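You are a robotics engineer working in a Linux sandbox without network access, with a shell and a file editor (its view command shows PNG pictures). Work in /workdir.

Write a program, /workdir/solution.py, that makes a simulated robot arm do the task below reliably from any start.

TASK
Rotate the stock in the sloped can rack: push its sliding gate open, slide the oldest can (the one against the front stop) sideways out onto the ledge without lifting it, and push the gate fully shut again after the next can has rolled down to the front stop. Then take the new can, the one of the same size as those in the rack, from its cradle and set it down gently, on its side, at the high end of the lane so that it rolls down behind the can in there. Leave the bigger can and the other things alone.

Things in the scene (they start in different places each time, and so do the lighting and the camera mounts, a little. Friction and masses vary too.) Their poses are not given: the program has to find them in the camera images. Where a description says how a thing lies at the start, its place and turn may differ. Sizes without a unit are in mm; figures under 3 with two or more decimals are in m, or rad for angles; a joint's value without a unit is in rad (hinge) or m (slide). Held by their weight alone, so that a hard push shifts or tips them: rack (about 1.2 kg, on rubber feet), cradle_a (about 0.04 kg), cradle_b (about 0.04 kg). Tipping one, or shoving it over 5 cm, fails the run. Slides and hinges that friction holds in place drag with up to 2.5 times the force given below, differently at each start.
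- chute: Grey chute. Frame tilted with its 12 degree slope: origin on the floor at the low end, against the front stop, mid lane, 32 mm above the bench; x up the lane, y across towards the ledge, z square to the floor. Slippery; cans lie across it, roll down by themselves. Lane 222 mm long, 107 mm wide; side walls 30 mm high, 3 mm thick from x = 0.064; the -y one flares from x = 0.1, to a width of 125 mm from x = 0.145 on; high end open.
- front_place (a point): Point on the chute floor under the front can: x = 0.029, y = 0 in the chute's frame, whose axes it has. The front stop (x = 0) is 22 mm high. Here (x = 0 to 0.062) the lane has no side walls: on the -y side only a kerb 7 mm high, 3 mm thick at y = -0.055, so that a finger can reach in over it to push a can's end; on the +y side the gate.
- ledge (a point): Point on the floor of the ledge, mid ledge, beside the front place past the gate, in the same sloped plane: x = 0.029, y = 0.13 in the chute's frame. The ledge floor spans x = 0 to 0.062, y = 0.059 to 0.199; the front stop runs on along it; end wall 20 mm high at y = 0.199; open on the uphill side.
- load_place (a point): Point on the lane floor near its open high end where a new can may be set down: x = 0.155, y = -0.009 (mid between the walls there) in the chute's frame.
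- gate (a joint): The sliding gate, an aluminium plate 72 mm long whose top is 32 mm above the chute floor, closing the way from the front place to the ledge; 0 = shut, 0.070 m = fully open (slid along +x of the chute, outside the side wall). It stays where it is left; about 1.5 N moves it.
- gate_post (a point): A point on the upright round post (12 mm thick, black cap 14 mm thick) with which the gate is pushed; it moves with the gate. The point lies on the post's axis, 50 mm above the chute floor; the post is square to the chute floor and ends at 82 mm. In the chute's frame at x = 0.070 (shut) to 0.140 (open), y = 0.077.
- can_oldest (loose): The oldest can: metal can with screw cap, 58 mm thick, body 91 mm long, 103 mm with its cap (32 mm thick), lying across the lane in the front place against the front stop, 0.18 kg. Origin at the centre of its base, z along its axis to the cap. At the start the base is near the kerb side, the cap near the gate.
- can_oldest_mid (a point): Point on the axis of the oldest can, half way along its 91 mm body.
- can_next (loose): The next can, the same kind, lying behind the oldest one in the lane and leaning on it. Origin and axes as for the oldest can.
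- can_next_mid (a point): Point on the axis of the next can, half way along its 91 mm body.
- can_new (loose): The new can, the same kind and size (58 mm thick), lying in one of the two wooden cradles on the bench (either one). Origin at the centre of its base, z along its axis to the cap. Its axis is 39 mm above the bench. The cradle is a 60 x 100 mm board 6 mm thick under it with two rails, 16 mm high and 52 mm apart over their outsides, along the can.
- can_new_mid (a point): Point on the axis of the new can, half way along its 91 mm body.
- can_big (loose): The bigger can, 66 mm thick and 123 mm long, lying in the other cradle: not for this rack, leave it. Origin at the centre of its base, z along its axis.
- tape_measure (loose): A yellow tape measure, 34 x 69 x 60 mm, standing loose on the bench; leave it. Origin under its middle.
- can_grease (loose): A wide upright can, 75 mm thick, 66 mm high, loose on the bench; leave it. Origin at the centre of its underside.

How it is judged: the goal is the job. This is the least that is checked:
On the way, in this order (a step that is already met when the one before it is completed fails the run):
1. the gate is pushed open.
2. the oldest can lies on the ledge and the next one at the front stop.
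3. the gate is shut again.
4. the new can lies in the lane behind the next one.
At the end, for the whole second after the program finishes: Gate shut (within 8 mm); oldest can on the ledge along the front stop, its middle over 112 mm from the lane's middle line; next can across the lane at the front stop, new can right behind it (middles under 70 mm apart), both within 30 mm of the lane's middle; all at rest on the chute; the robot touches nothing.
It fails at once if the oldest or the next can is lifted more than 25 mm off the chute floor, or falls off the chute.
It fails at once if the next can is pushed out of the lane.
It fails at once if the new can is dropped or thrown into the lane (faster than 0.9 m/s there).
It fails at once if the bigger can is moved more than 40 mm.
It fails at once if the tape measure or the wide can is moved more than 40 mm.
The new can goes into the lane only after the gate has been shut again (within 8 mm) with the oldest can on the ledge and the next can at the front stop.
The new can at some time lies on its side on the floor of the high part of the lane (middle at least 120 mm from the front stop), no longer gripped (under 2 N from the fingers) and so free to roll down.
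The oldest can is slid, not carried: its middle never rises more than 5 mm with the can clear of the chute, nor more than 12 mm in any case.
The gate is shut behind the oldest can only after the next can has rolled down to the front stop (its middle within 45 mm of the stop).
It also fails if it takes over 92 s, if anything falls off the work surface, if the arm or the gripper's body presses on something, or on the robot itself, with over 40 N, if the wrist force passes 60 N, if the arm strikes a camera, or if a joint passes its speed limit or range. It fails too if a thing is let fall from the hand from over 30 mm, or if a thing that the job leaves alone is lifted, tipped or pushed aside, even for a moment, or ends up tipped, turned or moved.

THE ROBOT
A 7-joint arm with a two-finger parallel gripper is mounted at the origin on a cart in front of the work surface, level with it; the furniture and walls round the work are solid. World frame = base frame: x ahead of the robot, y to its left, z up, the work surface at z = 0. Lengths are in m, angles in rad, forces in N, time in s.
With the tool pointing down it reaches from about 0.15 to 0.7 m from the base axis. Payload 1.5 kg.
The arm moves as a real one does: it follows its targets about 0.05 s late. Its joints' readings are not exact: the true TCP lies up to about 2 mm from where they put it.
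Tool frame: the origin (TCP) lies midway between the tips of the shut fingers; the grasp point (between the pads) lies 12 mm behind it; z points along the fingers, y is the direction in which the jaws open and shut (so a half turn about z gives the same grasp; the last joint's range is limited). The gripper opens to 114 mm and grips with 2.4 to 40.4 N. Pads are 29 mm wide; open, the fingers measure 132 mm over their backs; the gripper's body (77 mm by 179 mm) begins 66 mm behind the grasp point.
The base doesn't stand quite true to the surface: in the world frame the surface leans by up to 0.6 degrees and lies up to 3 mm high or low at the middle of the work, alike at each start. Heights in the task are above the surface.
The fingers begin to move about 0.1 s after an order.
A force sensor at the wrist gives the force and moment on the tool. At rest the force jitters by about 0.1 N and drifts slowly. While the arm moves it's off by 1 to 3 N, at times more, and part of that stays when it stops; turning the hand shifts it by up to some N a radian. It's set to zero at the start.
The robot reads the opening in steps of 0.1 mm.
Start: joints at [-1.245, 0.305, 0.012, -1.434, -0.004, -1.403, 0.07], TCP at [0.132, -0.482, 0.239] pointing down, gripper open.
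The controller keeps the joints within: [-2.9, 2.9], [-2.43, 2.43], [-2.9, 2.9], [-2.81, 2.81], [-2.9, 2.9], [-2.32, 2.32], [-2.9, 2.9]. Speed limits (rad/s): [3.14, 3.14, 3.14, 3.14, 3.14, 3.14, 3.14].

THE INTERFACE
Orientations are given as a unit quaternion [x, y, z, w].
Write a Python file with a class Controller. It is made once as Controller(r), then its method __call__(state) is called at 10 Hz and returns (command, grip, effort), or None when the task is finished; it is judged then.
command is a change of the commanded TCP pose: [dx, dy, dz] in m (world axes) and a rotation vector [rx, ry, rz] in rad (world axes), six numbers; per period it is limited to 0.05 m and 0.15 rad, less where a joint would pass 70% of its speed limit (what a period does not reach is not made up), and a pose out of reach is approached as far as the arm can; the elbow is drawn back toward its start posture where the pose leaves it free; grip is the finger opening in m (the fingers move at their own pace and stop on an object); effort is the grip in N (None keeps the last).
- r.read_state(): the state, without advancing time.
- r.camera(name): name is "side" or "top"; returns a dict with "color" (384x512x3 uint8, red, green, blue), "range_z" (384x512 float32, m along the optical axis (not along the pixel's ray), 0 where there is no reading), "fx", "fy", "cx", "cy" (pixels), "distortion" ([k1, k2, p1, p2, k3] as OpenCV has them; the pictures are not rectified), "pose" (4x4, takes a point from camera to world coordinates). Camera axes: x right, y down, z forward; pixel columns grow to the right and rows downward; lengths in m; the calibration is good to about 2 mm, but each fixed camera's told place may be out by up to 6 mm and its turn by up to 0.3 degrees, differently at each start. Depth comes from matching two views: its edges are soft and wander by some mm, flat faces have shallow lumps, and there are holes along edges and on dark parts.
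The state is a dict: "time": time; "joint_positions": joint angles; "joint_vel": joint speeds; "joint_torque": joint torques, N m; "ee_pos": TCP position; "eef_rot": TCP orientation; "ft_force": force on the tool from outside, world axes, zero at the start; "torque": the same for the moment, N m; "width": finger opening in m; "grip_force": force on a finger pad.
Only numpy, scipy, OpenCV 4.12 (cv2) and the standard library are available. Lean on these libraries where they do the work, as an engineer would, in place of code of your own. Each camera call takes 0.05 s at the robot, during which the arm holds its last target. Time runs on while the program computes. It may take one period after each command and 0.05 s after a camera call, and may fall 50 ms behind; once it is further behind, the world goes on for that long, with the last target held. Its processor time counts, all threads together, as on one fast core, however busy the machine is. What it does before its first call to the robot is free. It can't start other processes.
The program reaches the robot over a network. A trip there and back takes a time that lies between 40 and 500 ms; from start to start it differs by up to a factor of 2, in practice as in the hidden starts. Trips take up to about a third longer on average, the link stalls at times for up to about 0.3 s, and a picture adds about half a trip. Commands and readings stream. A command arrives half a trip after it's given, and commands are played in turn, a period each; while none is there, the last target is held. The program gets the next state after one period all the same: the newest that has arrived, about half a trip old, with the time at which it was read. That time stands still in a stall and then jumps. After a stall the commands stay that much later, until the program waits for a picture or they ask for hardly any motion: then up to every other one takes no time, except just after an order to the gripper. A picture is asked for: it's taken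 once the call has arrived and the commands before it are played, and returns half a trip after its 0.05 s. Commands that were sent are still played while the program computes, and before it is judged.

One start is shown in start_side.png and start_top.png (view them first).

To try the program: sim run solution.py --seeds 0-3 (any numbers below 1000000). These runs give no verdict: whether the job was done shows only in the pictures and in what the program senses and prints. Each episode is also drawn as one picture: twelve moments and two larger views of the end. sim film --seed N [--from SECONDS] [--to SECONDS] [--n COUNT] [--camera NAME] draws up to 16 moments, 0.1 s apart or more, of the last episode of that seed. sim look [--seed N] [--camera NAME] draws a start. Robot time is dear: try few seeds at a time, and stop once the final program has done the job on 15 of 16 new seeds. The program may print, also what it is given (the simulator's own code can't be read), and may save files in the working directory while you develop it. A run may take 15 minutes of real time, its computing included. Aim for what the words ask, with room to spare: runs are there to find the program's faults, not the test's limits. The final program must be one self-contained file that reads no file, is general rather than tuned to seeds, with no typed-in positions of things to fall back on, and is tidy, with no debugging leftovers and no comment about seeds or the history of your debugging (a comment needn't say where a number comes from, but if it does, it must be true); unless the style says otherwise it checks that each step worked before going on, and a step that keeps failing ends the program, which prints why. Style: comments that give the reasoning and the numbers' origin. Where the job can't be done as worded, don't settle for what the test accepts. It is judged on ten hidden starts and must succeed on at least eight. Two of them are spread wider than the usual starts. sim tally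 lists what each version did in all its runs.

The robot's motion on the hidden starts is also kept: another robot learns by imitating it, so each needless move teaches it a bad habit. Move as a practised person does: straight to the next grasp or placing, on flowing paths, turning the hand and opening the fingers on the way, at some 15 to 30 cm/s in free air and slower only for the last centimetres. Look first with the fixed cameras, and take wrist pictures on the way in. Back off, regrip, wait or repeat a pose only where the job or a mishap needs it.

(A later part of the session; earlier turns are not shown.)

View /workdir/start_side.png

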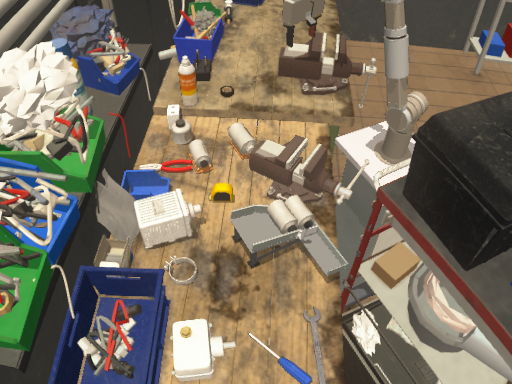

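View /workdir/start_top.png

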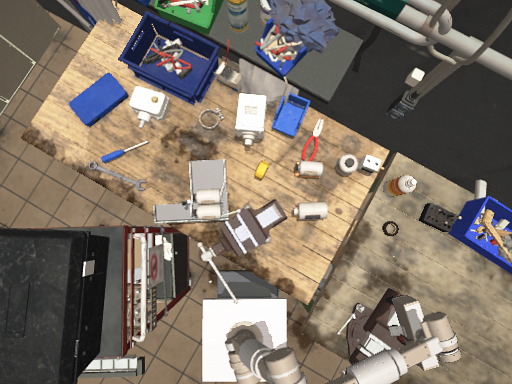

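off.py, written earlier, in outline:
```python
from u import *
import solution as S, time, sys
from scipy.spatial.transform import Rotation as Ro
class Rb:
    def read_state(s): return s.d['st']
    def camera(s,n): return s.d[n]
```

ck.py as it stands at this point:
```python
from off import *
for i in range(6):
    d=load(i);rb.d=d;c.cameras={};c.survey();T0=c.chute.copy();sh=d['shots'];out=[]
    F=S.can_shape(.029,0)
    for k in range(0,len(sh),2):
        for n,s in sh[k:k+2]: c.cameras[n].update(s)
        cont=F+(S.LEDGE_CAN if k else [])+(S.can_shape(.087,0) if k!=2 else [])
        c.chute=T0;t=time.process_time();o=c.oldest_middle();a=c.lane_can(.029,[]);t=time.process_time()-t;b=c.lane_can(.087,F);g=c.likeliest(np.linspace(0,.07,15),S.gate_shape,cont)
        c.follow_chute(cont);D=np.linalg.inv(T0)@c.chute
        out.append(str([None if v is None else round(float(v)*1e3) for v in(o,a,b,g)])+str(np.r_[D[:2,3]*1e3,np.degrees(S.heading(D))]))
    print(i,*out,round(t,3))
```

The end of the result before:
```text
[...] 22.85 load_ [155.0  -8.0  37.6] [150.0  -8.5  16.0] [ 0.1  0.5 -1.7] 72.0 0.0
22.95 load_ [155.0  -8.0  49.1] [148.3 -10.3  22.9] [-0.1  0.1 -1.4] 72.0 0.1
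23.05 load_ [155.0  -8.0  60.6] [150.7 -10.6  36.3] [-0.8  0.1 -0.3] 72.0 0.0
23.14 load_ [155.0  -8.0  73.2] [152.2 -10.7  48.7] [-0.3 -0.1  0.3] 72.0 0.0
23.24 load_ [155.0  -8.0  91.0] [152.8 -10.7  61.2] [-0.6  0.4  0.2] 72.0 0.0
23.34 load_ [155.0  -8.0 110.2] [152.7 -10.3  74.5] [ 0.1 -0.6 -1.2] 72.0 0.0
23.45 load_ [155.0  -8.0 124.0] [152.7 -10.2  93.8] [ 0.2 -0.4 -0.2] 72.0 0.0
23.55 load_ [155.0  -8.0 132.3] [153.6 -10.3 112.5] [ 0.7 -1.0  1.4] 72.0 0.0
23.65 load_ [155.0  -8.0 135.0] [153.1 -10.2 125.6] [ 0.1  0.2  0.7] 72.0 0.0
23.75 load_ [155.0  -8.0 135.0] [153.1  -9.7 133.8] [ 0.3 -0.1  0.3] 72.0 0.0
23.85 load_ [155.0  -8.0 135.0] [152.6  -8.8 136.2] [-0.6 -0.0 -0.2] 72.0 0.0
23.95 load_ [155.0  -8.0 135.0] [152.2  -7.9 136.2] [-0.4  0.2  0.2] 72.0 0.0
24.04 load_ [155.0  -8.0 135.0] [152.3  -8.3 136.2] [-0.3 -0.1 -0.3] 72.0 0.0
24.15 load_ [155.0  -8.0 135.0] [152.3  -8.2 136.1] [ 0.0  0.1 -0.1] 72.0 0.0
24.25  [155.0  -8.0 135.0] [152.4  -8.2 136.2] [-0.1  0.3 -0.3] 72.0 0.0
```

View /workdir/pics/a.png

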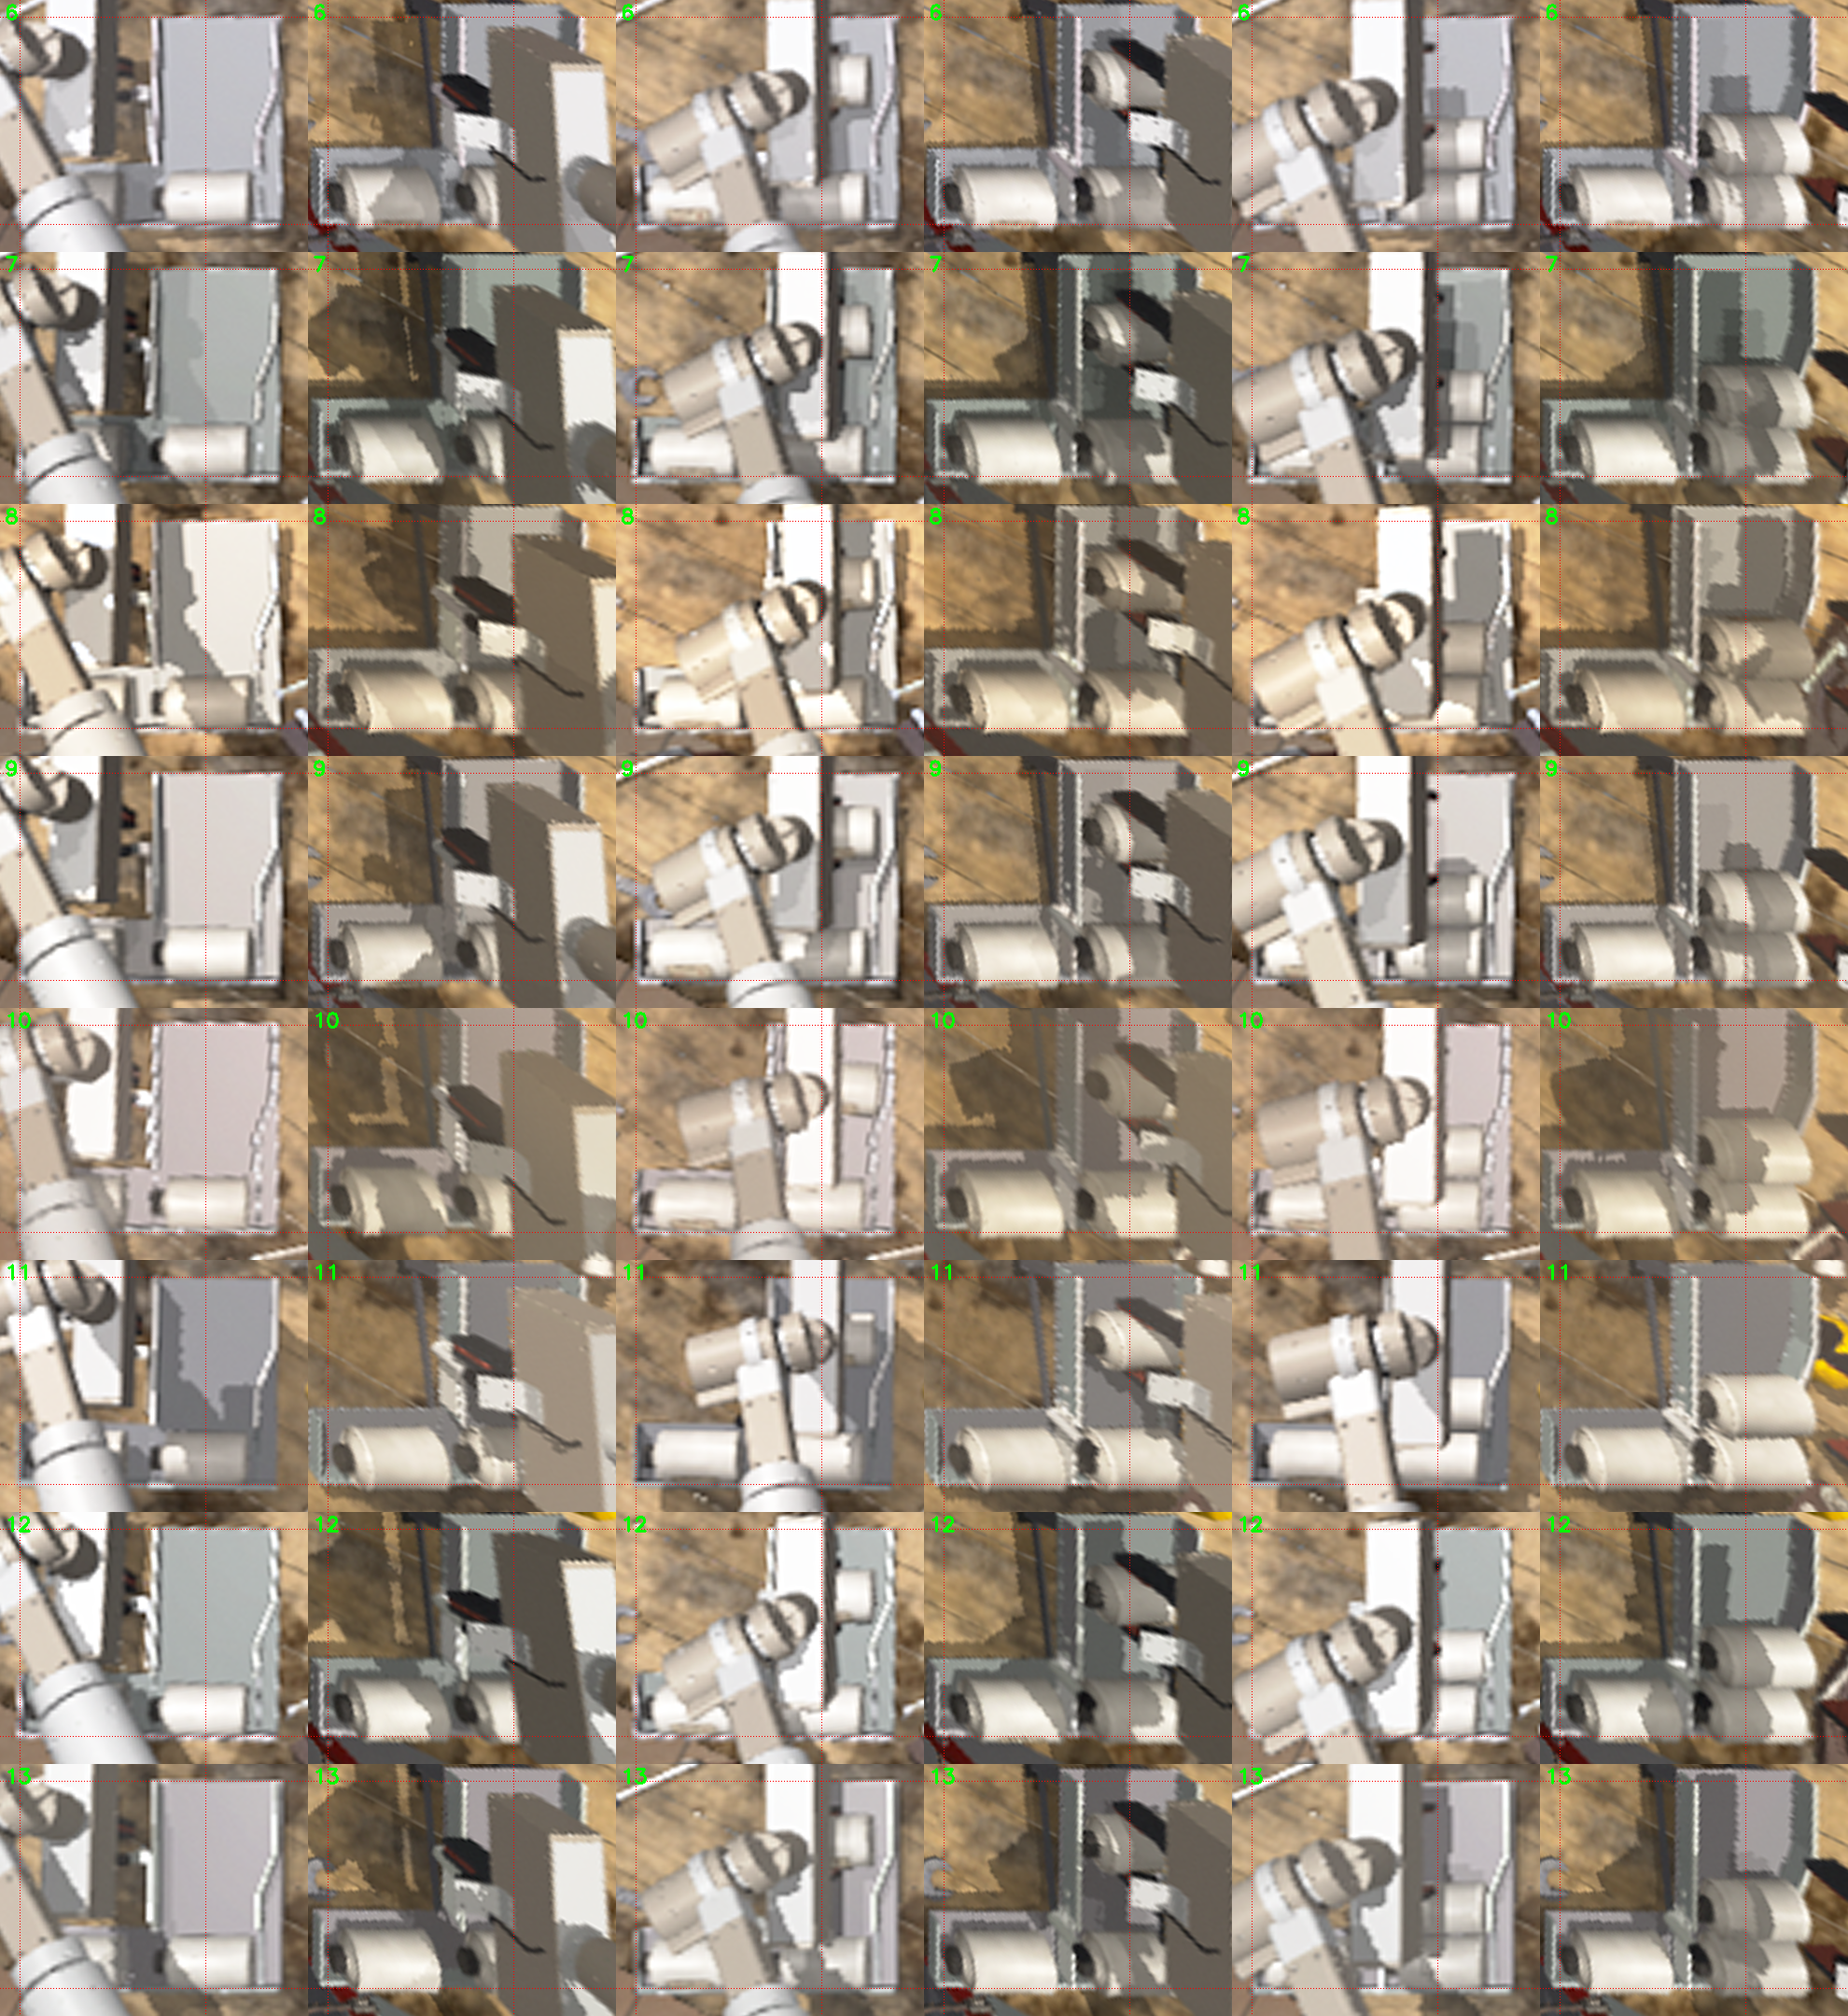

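```bash
cd /workdir; cat > ck.py <<'E'
from off import *
for i in map(int,sys.argv[1:]):
    d=load(i);rb.d=d;c.cameras={};c.survey();sh=d['shots'];F=S.can_shape(.029,0)
    def use(k):
        for n,s in sh[k:k+2]: c.cameras[n].update(s)
    f=lambda v:None if v is None else round(float(v)*1e3)
    o=[f(c.likeliest(np.arange(-.01,.01,.001),lambda y:S.can_shape(.029,y)+S.can_shape(.087,y)))]
    if len(sh)==8 and len(sys.argv)>1:
        use(4);o+=['load y',f(c.likeliest(np.arange(-.025,.01,.001),lambda y:S.can_shape(.155,y),F))]
    use(len(sh)-2)
    o+=['oldest mid',f(c.likeliest(np.arange(.1,.15,.001),lambda y:S.can_shape(.029,y+.006),F)),'next y',f(c.likeliest(np.arange(-.02,.02,.001),lambda y:S.can_shape(.029,y),S.can_shape(.087,0)+S.LEDGE_CAN)),'new x',f(c.likeliest(np.arange(.075,.12,.001),lambda x:S.can_shape(x,0),F)),'gate',f(c.likeliest(np.arange(-.006,.02,.001),S.gate_shape,F+S.can_shape(.087,0)+S.LEDGE_CAN))]
    print(i,*o)
E
python3 ck.py 6 7 8 9 10 11 12 13
```

```text
6 1 load y 1 oldest mid 139 next y 6 new x 86 gate -2
7 0 load y -2 oldest mid 133 next y 7 new x 86 gate -2
8 -1 load y -6 oldest mid 126 next y 6 new x 86 gate -3
9 1 load y -6 oldest mid 135 next y 7 new x 85 gate 0
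10 0 load y -11 oldest mid 131 next y 6 new x 88 gate -1
11 2 load y -7 oldest mid 129 next y 8 new x 87 gate 1
12 1 load y -3 oldest mid 126 next y 10 new x 86 gate -1
13 1 load y 0 oldest mid 137 next y 5 new x 86 gate 0
```

```bash
cd /workdir; cat > cb.py <<'E'
from off import *
ims=[]
def rect(cam,shot,T,x0,z):
    x,y=np.meshgrid(x0+np.arange(.04,-.04,-.0005),np.arange(.08,-.085,-.0005),indexing='ij')
    own=S.to_local(cam.pose,S.to_world(T,np.dstack([x,y,x*0+z]))).reshape(-1,3)
    uv=cv2.projectPoints(own,np.zeros(3),np.zeros(3),cam.K,cam.distortion)[0].reshape(*x.shape,2).astype('f')
    im=cv2.remap(shot['color'][:,:,::-1],uv,None,cv2.INTER_CUBIC)
    p=im[70:90,:,0].mean(0);g=-np.gradient(cv2.GaussianBlur(p[None],(0,0),2)[0]);k=235+g[235:295].argmax()
    im[::2,263]=im[::2,57]=(0,0,255);im[::2,k]=(0,255,0)
    return im,y[0,k]*1e3+51.5
for i in map(int,sys.argv[1:]):
    d=load(i);rb.d=d;c.cameras={};c.survey();sh=d['shots'];top=c.cameras['top'];T=c.chute_seen_by('top');N=c.can.copy();N[:3,3]-=c.shift
    r=[rect(top,sh[0][1],N,0,.066),rect(top,sh[0][1],T,.087,.056),rect(top,sh[4][1],T,.155,.056),rect(top,sh[-2][1],T,.029,.056)]
    L=d['log'];g=[l for l in L if l[4][:5]=='take_'][-1];e=S.to_local(c.can,g[0]['ee_pos'])*1e3
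    l=[l for l in L if l[4][:5]=='load_' and l[3]>0][0]
    print(i,np.array([a[1] for a in r]),'tcp at grasp',e,'at load',S.to_local(c.chute,l[0]['ee_pos'])*1e3,'shift',c.shift*1e3,c.can[:2,3]*1e3,c.chute[:2,3]*1e3);ims.append(np.hstack([a[0] for a in r]))
cv2.imwrite('pics/a.png',np.vstack(ims))
E
python3 cb.py 6 7 8 9 10 11 12 13
```

View /workdir/pics/a.png

```text
6 [ 4.5 -1.  -0.   3. ] tcp at grasp [-2.3 -0.5 29. ] at load [152.9  -8.8  18.6] shift [-0.4  0.5  0. ] [ 649.3 -272.6] [493.6 217.5]
7 [-1. -0. -2.  6.] tcp at grasp [-2.3 -1.6 27.9] at load [152.4  -8.7  16.9] shift [ 0.6 -1.6  0. ] [ 406.7 -292. ] [495.6 193.3]
8 [-1.  -0.5 -6.   6.5] tcp at grasp [-2.6 -0.9 28.5] at load [152.9  -8.9  18.9] shift [-1.  -2.1  0. ] [ 651.7 -228.1] [443.8 163.5]
9 [-2.5 -0.5 -7.5  3. ] tcp at grasp [-3.  -0.8 29. ] at load [153.2  -8.9  19.6] shift [-1.5 -3.1  0. ] [ 653.  -265.7] [503.8 218.1]
10 [-2.5  1.  -8.5  7.5] tcp at grasp [-1.8 -0.8 28. ] at load [152.9  -8.4  17.3] shift [-0.7  2.   0. ] [ 430.6 -299.9] [493.7 143.8]
11 [ 1.   2.5 -2.5  8.5] tcp at grasp [-2.1 -1.8 28.3] at load [153.2  -8.5  18.5] shift [ 4.5 -2.1  0. ] [ 700.2 -138.9] [533.1 107.7]
12 [ 0.5  2.  -5.   8.5] tcp at grasp [-1.7 -0.7 28.8] at load [152.9  -8.8  18.2] shift [ 0.7 -1.1  0. ] [ 646.5 -199.5] [448.2 182.1]
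13 [  0.5 -12.   -3.5   1. ] tcp at grasp [-2.1 -1.4 28.5] at load [153.   -8.6  18.7] shift [ 1.2 -2.4  0. ] [ 652.6 -249.1] [507.9 235.6]
```

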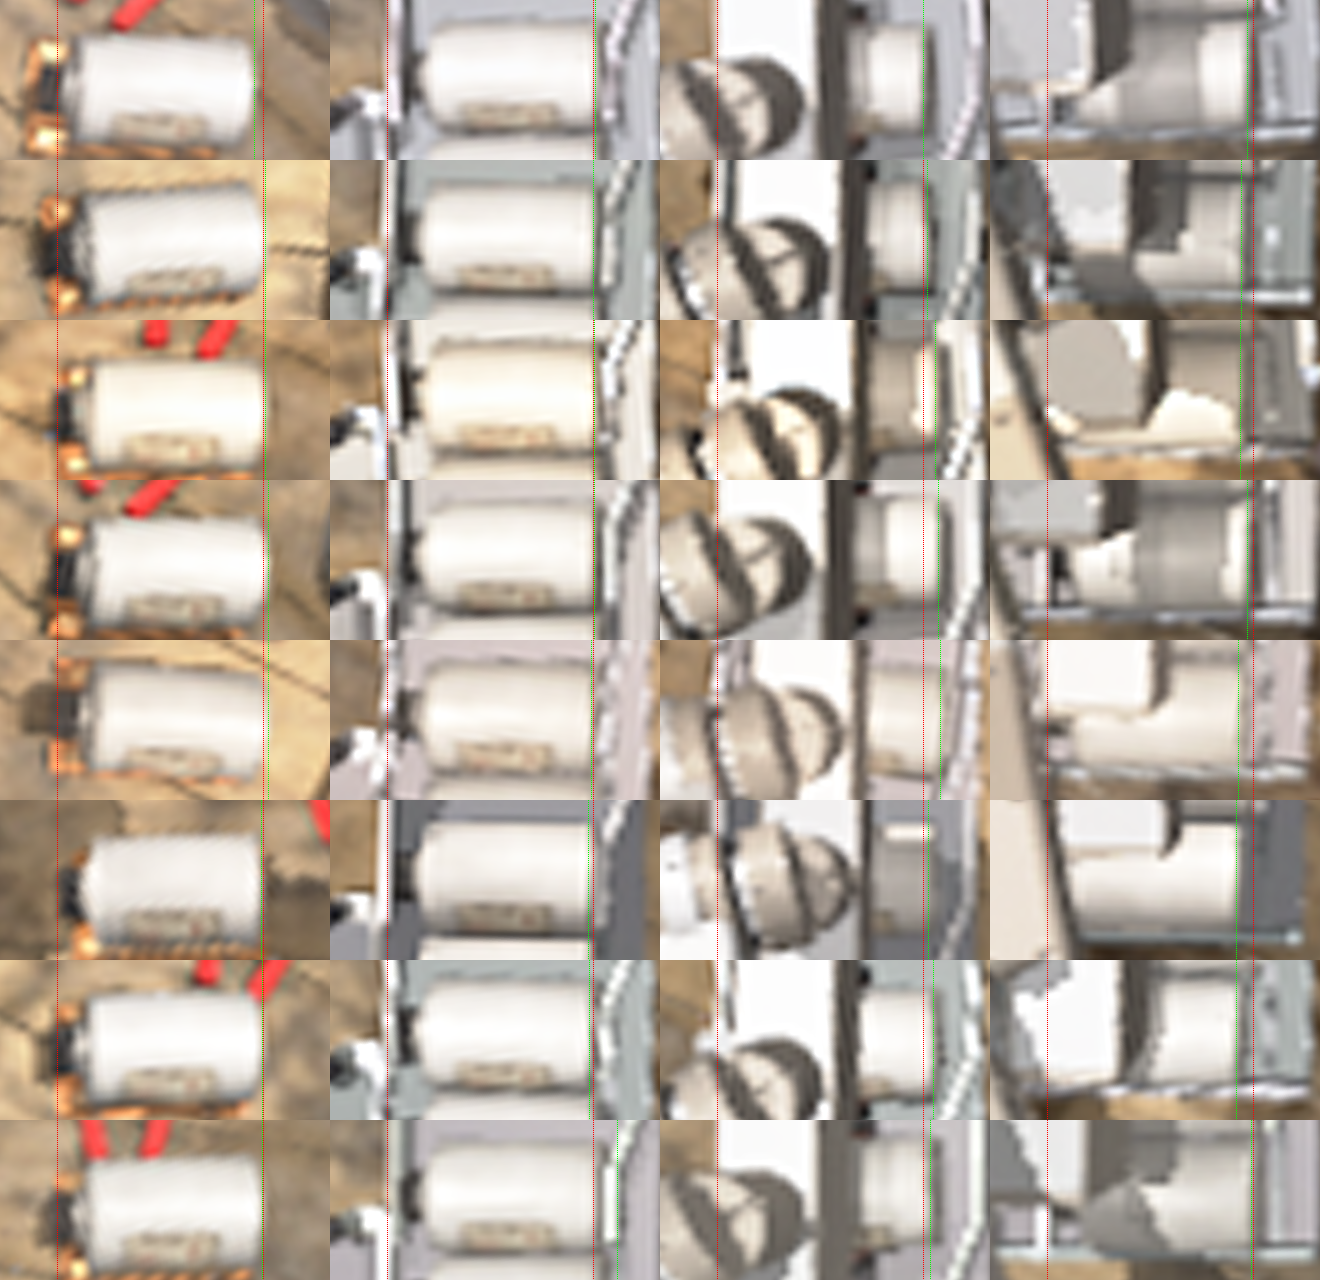

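```bash
cd /workdir; cat > cn.py <<'E'
from off import *
from scipy.spatial.transform import Rotation as Ro
def rect(cam,shot,T,x0,z):
    x,y=np.meshgrid(x0+np.arange(.045,-.04,-.0005),np.arange(.09,-.075,-.0005),indexing='ij')
    own=S.to_local(cam.pose,S.to_world(T,np.dstack([x,y,x*0+z]))).reshape(-1,3)
    uv=cv2.projectPoints(own,np.zeros(3),np.zeros(3),cam.K,cam.distortion)[0].reshape(*x.shape,2).astype('f')
    im=cv2.remap(shot['color'][:,:,::-1],uv,None,cv2.INTER_CUBIC)
    p=im[80:100,:,0].mean(0);g=-np.gradient(cv2.GaussianBlur(p[None],(0,0),2)[0]);k=250+g[250:298].argmax()
    im[::2,283]=im[::2,77]=(0,0,255);im[::2,k]=(0,255,0)
    return im,y[0,k]*1e3+51.5
ims=[]
for i in map(int,sys.argv[1:]):
    d=load(i);rb.d=d;c.cameras={};c.survey();sh=d['shots'];top=c.cameras['top'];T=c.chute_seen_by('top')
    r=[rect(top,sh[k][1],T,.029,.056) for k in(0,2,-2)]
    L=[l for l in d['log'] if l[4][:5]=='slide'];
    pads=[(round(S.to_local(c.chute,l[0]['ee_pos'])[1]*1e3),round(l[0]['grip_force'],1)) for l in L[8:] if l[0]['grip_force']>.25]
    c.plan()
    print(i,np.array([a[1] for a in r]),ang(c.chute,c.R_kerb),ang(c.chute,c.R_ledge),pads);ims.append(np.hstack([a[0] for a in r]))
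if len(ims)%2: ims.append(ims[0]*0)
cv2.imwrite('pics/a.png',np.hstack([np.vstack(ims[:len(ims)//2]),np.vstack(ims[len(ims)//2:])]))
E
python3 cn.py $(seq 0 13); sim film --seed 12 --from 9.0 --to 10.5 --n 12 --camera side; sim tally
```

View /workdir/pics/a.png

```text
0 [-0.  3.  5.] (20 0 -15) (6 0 0) [(-67, 0.3), (47, 0.7), (53, 0.3)]
1 [0.5 4.5 4.5] (6 0 0) (6 -10 0) [(-35, 0.3), (51, 0.5)]
2 [0.5 4.5 5. ] (12 0 -30) (12 0 0) [(-62, 0.3)]
3 [-0.5  6.   6. ] (12 0 -15) (6 -10 0) [(-37, 0.3), (41, 0.4)]
4 [1.  4.  4.5] (20 0 0) (6 0 0) [(46, 0.4)]
5 [-2.5  2.5  4. ] (6 0 0) (12 0 0) []
6 [-2.  3.  3.] (6 0 0) (12 0 0) [(44, 0.4)]
7 [-1.  6.  6.] (6 0 -15) (6 0 0) [(-69, 0.4), (48, 0.4)]
8 [-1.   6.5  6.5] (36 0 0) (12 0 0) [(47, 0.6), (55, 0.6)]
9 [-1.  3.  3.] (6 0 0) (12 0 0) [(43, 0.3)]
10 [-0.   8.5  7.5] (20 0 0) (6 0 0) []
11 [2.5 9.  8.5] (6 0 -30) (6 0 0) [(54, 0.6)]
12 [-0.   8.   8.5] (28 0 -15) (6 -10 0) []
13 [-1.   1.5  1. ] (6 0 0) (12 -10 0) [(47, 0.3)]
picture: /workdir/pics/part_1_12.png
version 1, cap.py: 2 runs, on seeds 0-1; peak wrist force 0 N, highest fall 0 mm, largest shift of a thing to be left alone 0 mm
version 2, cap.py: 14 runs, on seeds 2-15; peak wrist force 0 N, highest fall 0 mm, largest shift of a thing to be left alone 0 mm
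version 3, ex.py: 1 runs, on seeds 8; peak wrist force 4 N, highest fall 0 mm, largest shift of a thing to be left alone 0 mm
version 4, dev.py: 1 runs, on seeds 5; peak wrist force 7 N, highest fall 0 mm, largest shift of a thing to be left alone 0 mm
version 5, dev.py: 1 runs, on seeds 5; peak wrist force 7 N, highest fall 0 mm, largest shift of a thing to be left alone 3 mm
version 6, dev.py: 6 runs, on seeds 0-5; peak wrist force 12 N, highest fall 0 mm, largest shift of a thing to be left alone 5 mm
version 7, dev.py: 8 runs, on seeds 6-13; peak wrist force 14 N, highest fall 0 mm, largest shift of a thing to be left alone 12 mm
The program as it stands hasn't run.
```

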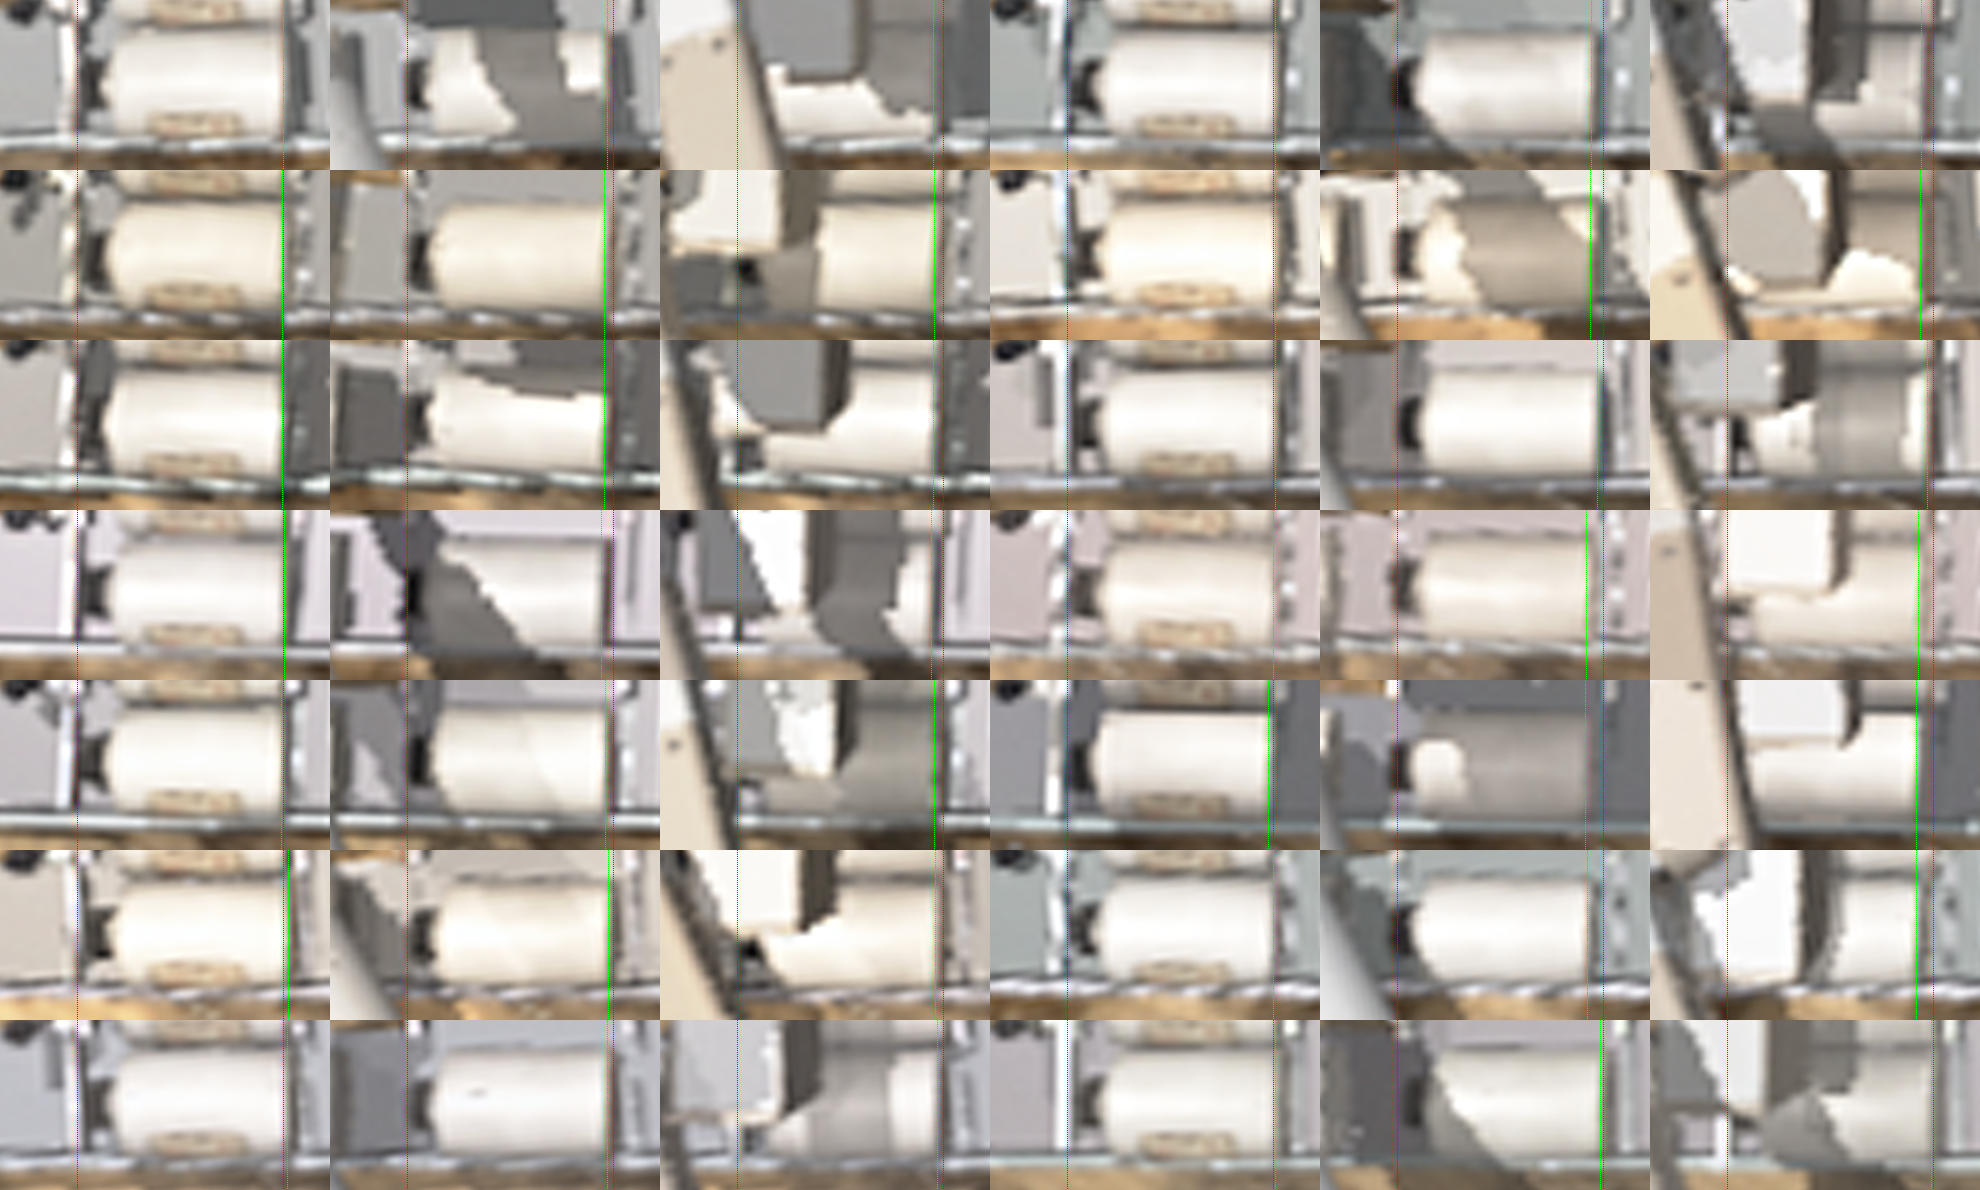

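```bash
cd /workdir; cat > df.py <<'E'
from off import *
ims=[]
for i in map(int,sys.argv[1:]):
    d=load(i);rb.d=d;c.cameras={};c.survey();sh=d['shots'];top=c.cameras['top'];N=c.can.copy();N[:3,3]-=c.shift
    a,b=sh[0][1]['color'][:,:,::-1],sh[-2][1]['color'][:,:,::-1]
    df=cv2.resize(cv2.absdiff(a,b)[130:240,240:380],(224,176))
    x,y=np.meshgrid(np.arange(.044,-.044,-.0005),np.arange(.07,-.07,-.0005),indexing='ij')
    own=S.to_local(top.pose,S.to_world(N,np.dstack([x,y,x*0+.012]))).reshape(-1,3)
    uv=cv2.projectPoints(own,np.zeros(3),np.zeros(3),top.K,top.distortion)[0].reshape(*x.shape,2).astype('f')
    r=[cv2.remap(k,uv,None,cv2.INTER_CUBIC) for k in(a,b)]
    for im in r: im[28,::3]=im[148,::3]=im[::3,44]=im[::3,244]=(255,0,0)
    cv2.putText(r[0],str(i),(0,20),0,.7,(0,255,0),2);ims.append(np.hstack(r+[df*2]))
if len(ims)%2: ims.append(ims[0]*0)
cv2.imwrite('pics/a.png',np.hstack([np.vstack(ims[:len(ims)//2]),np.vstack(ims[len(ims)//2:])]))
E
python3 df.py $(seq 0 13)
```

View /workdir/pics/a.png

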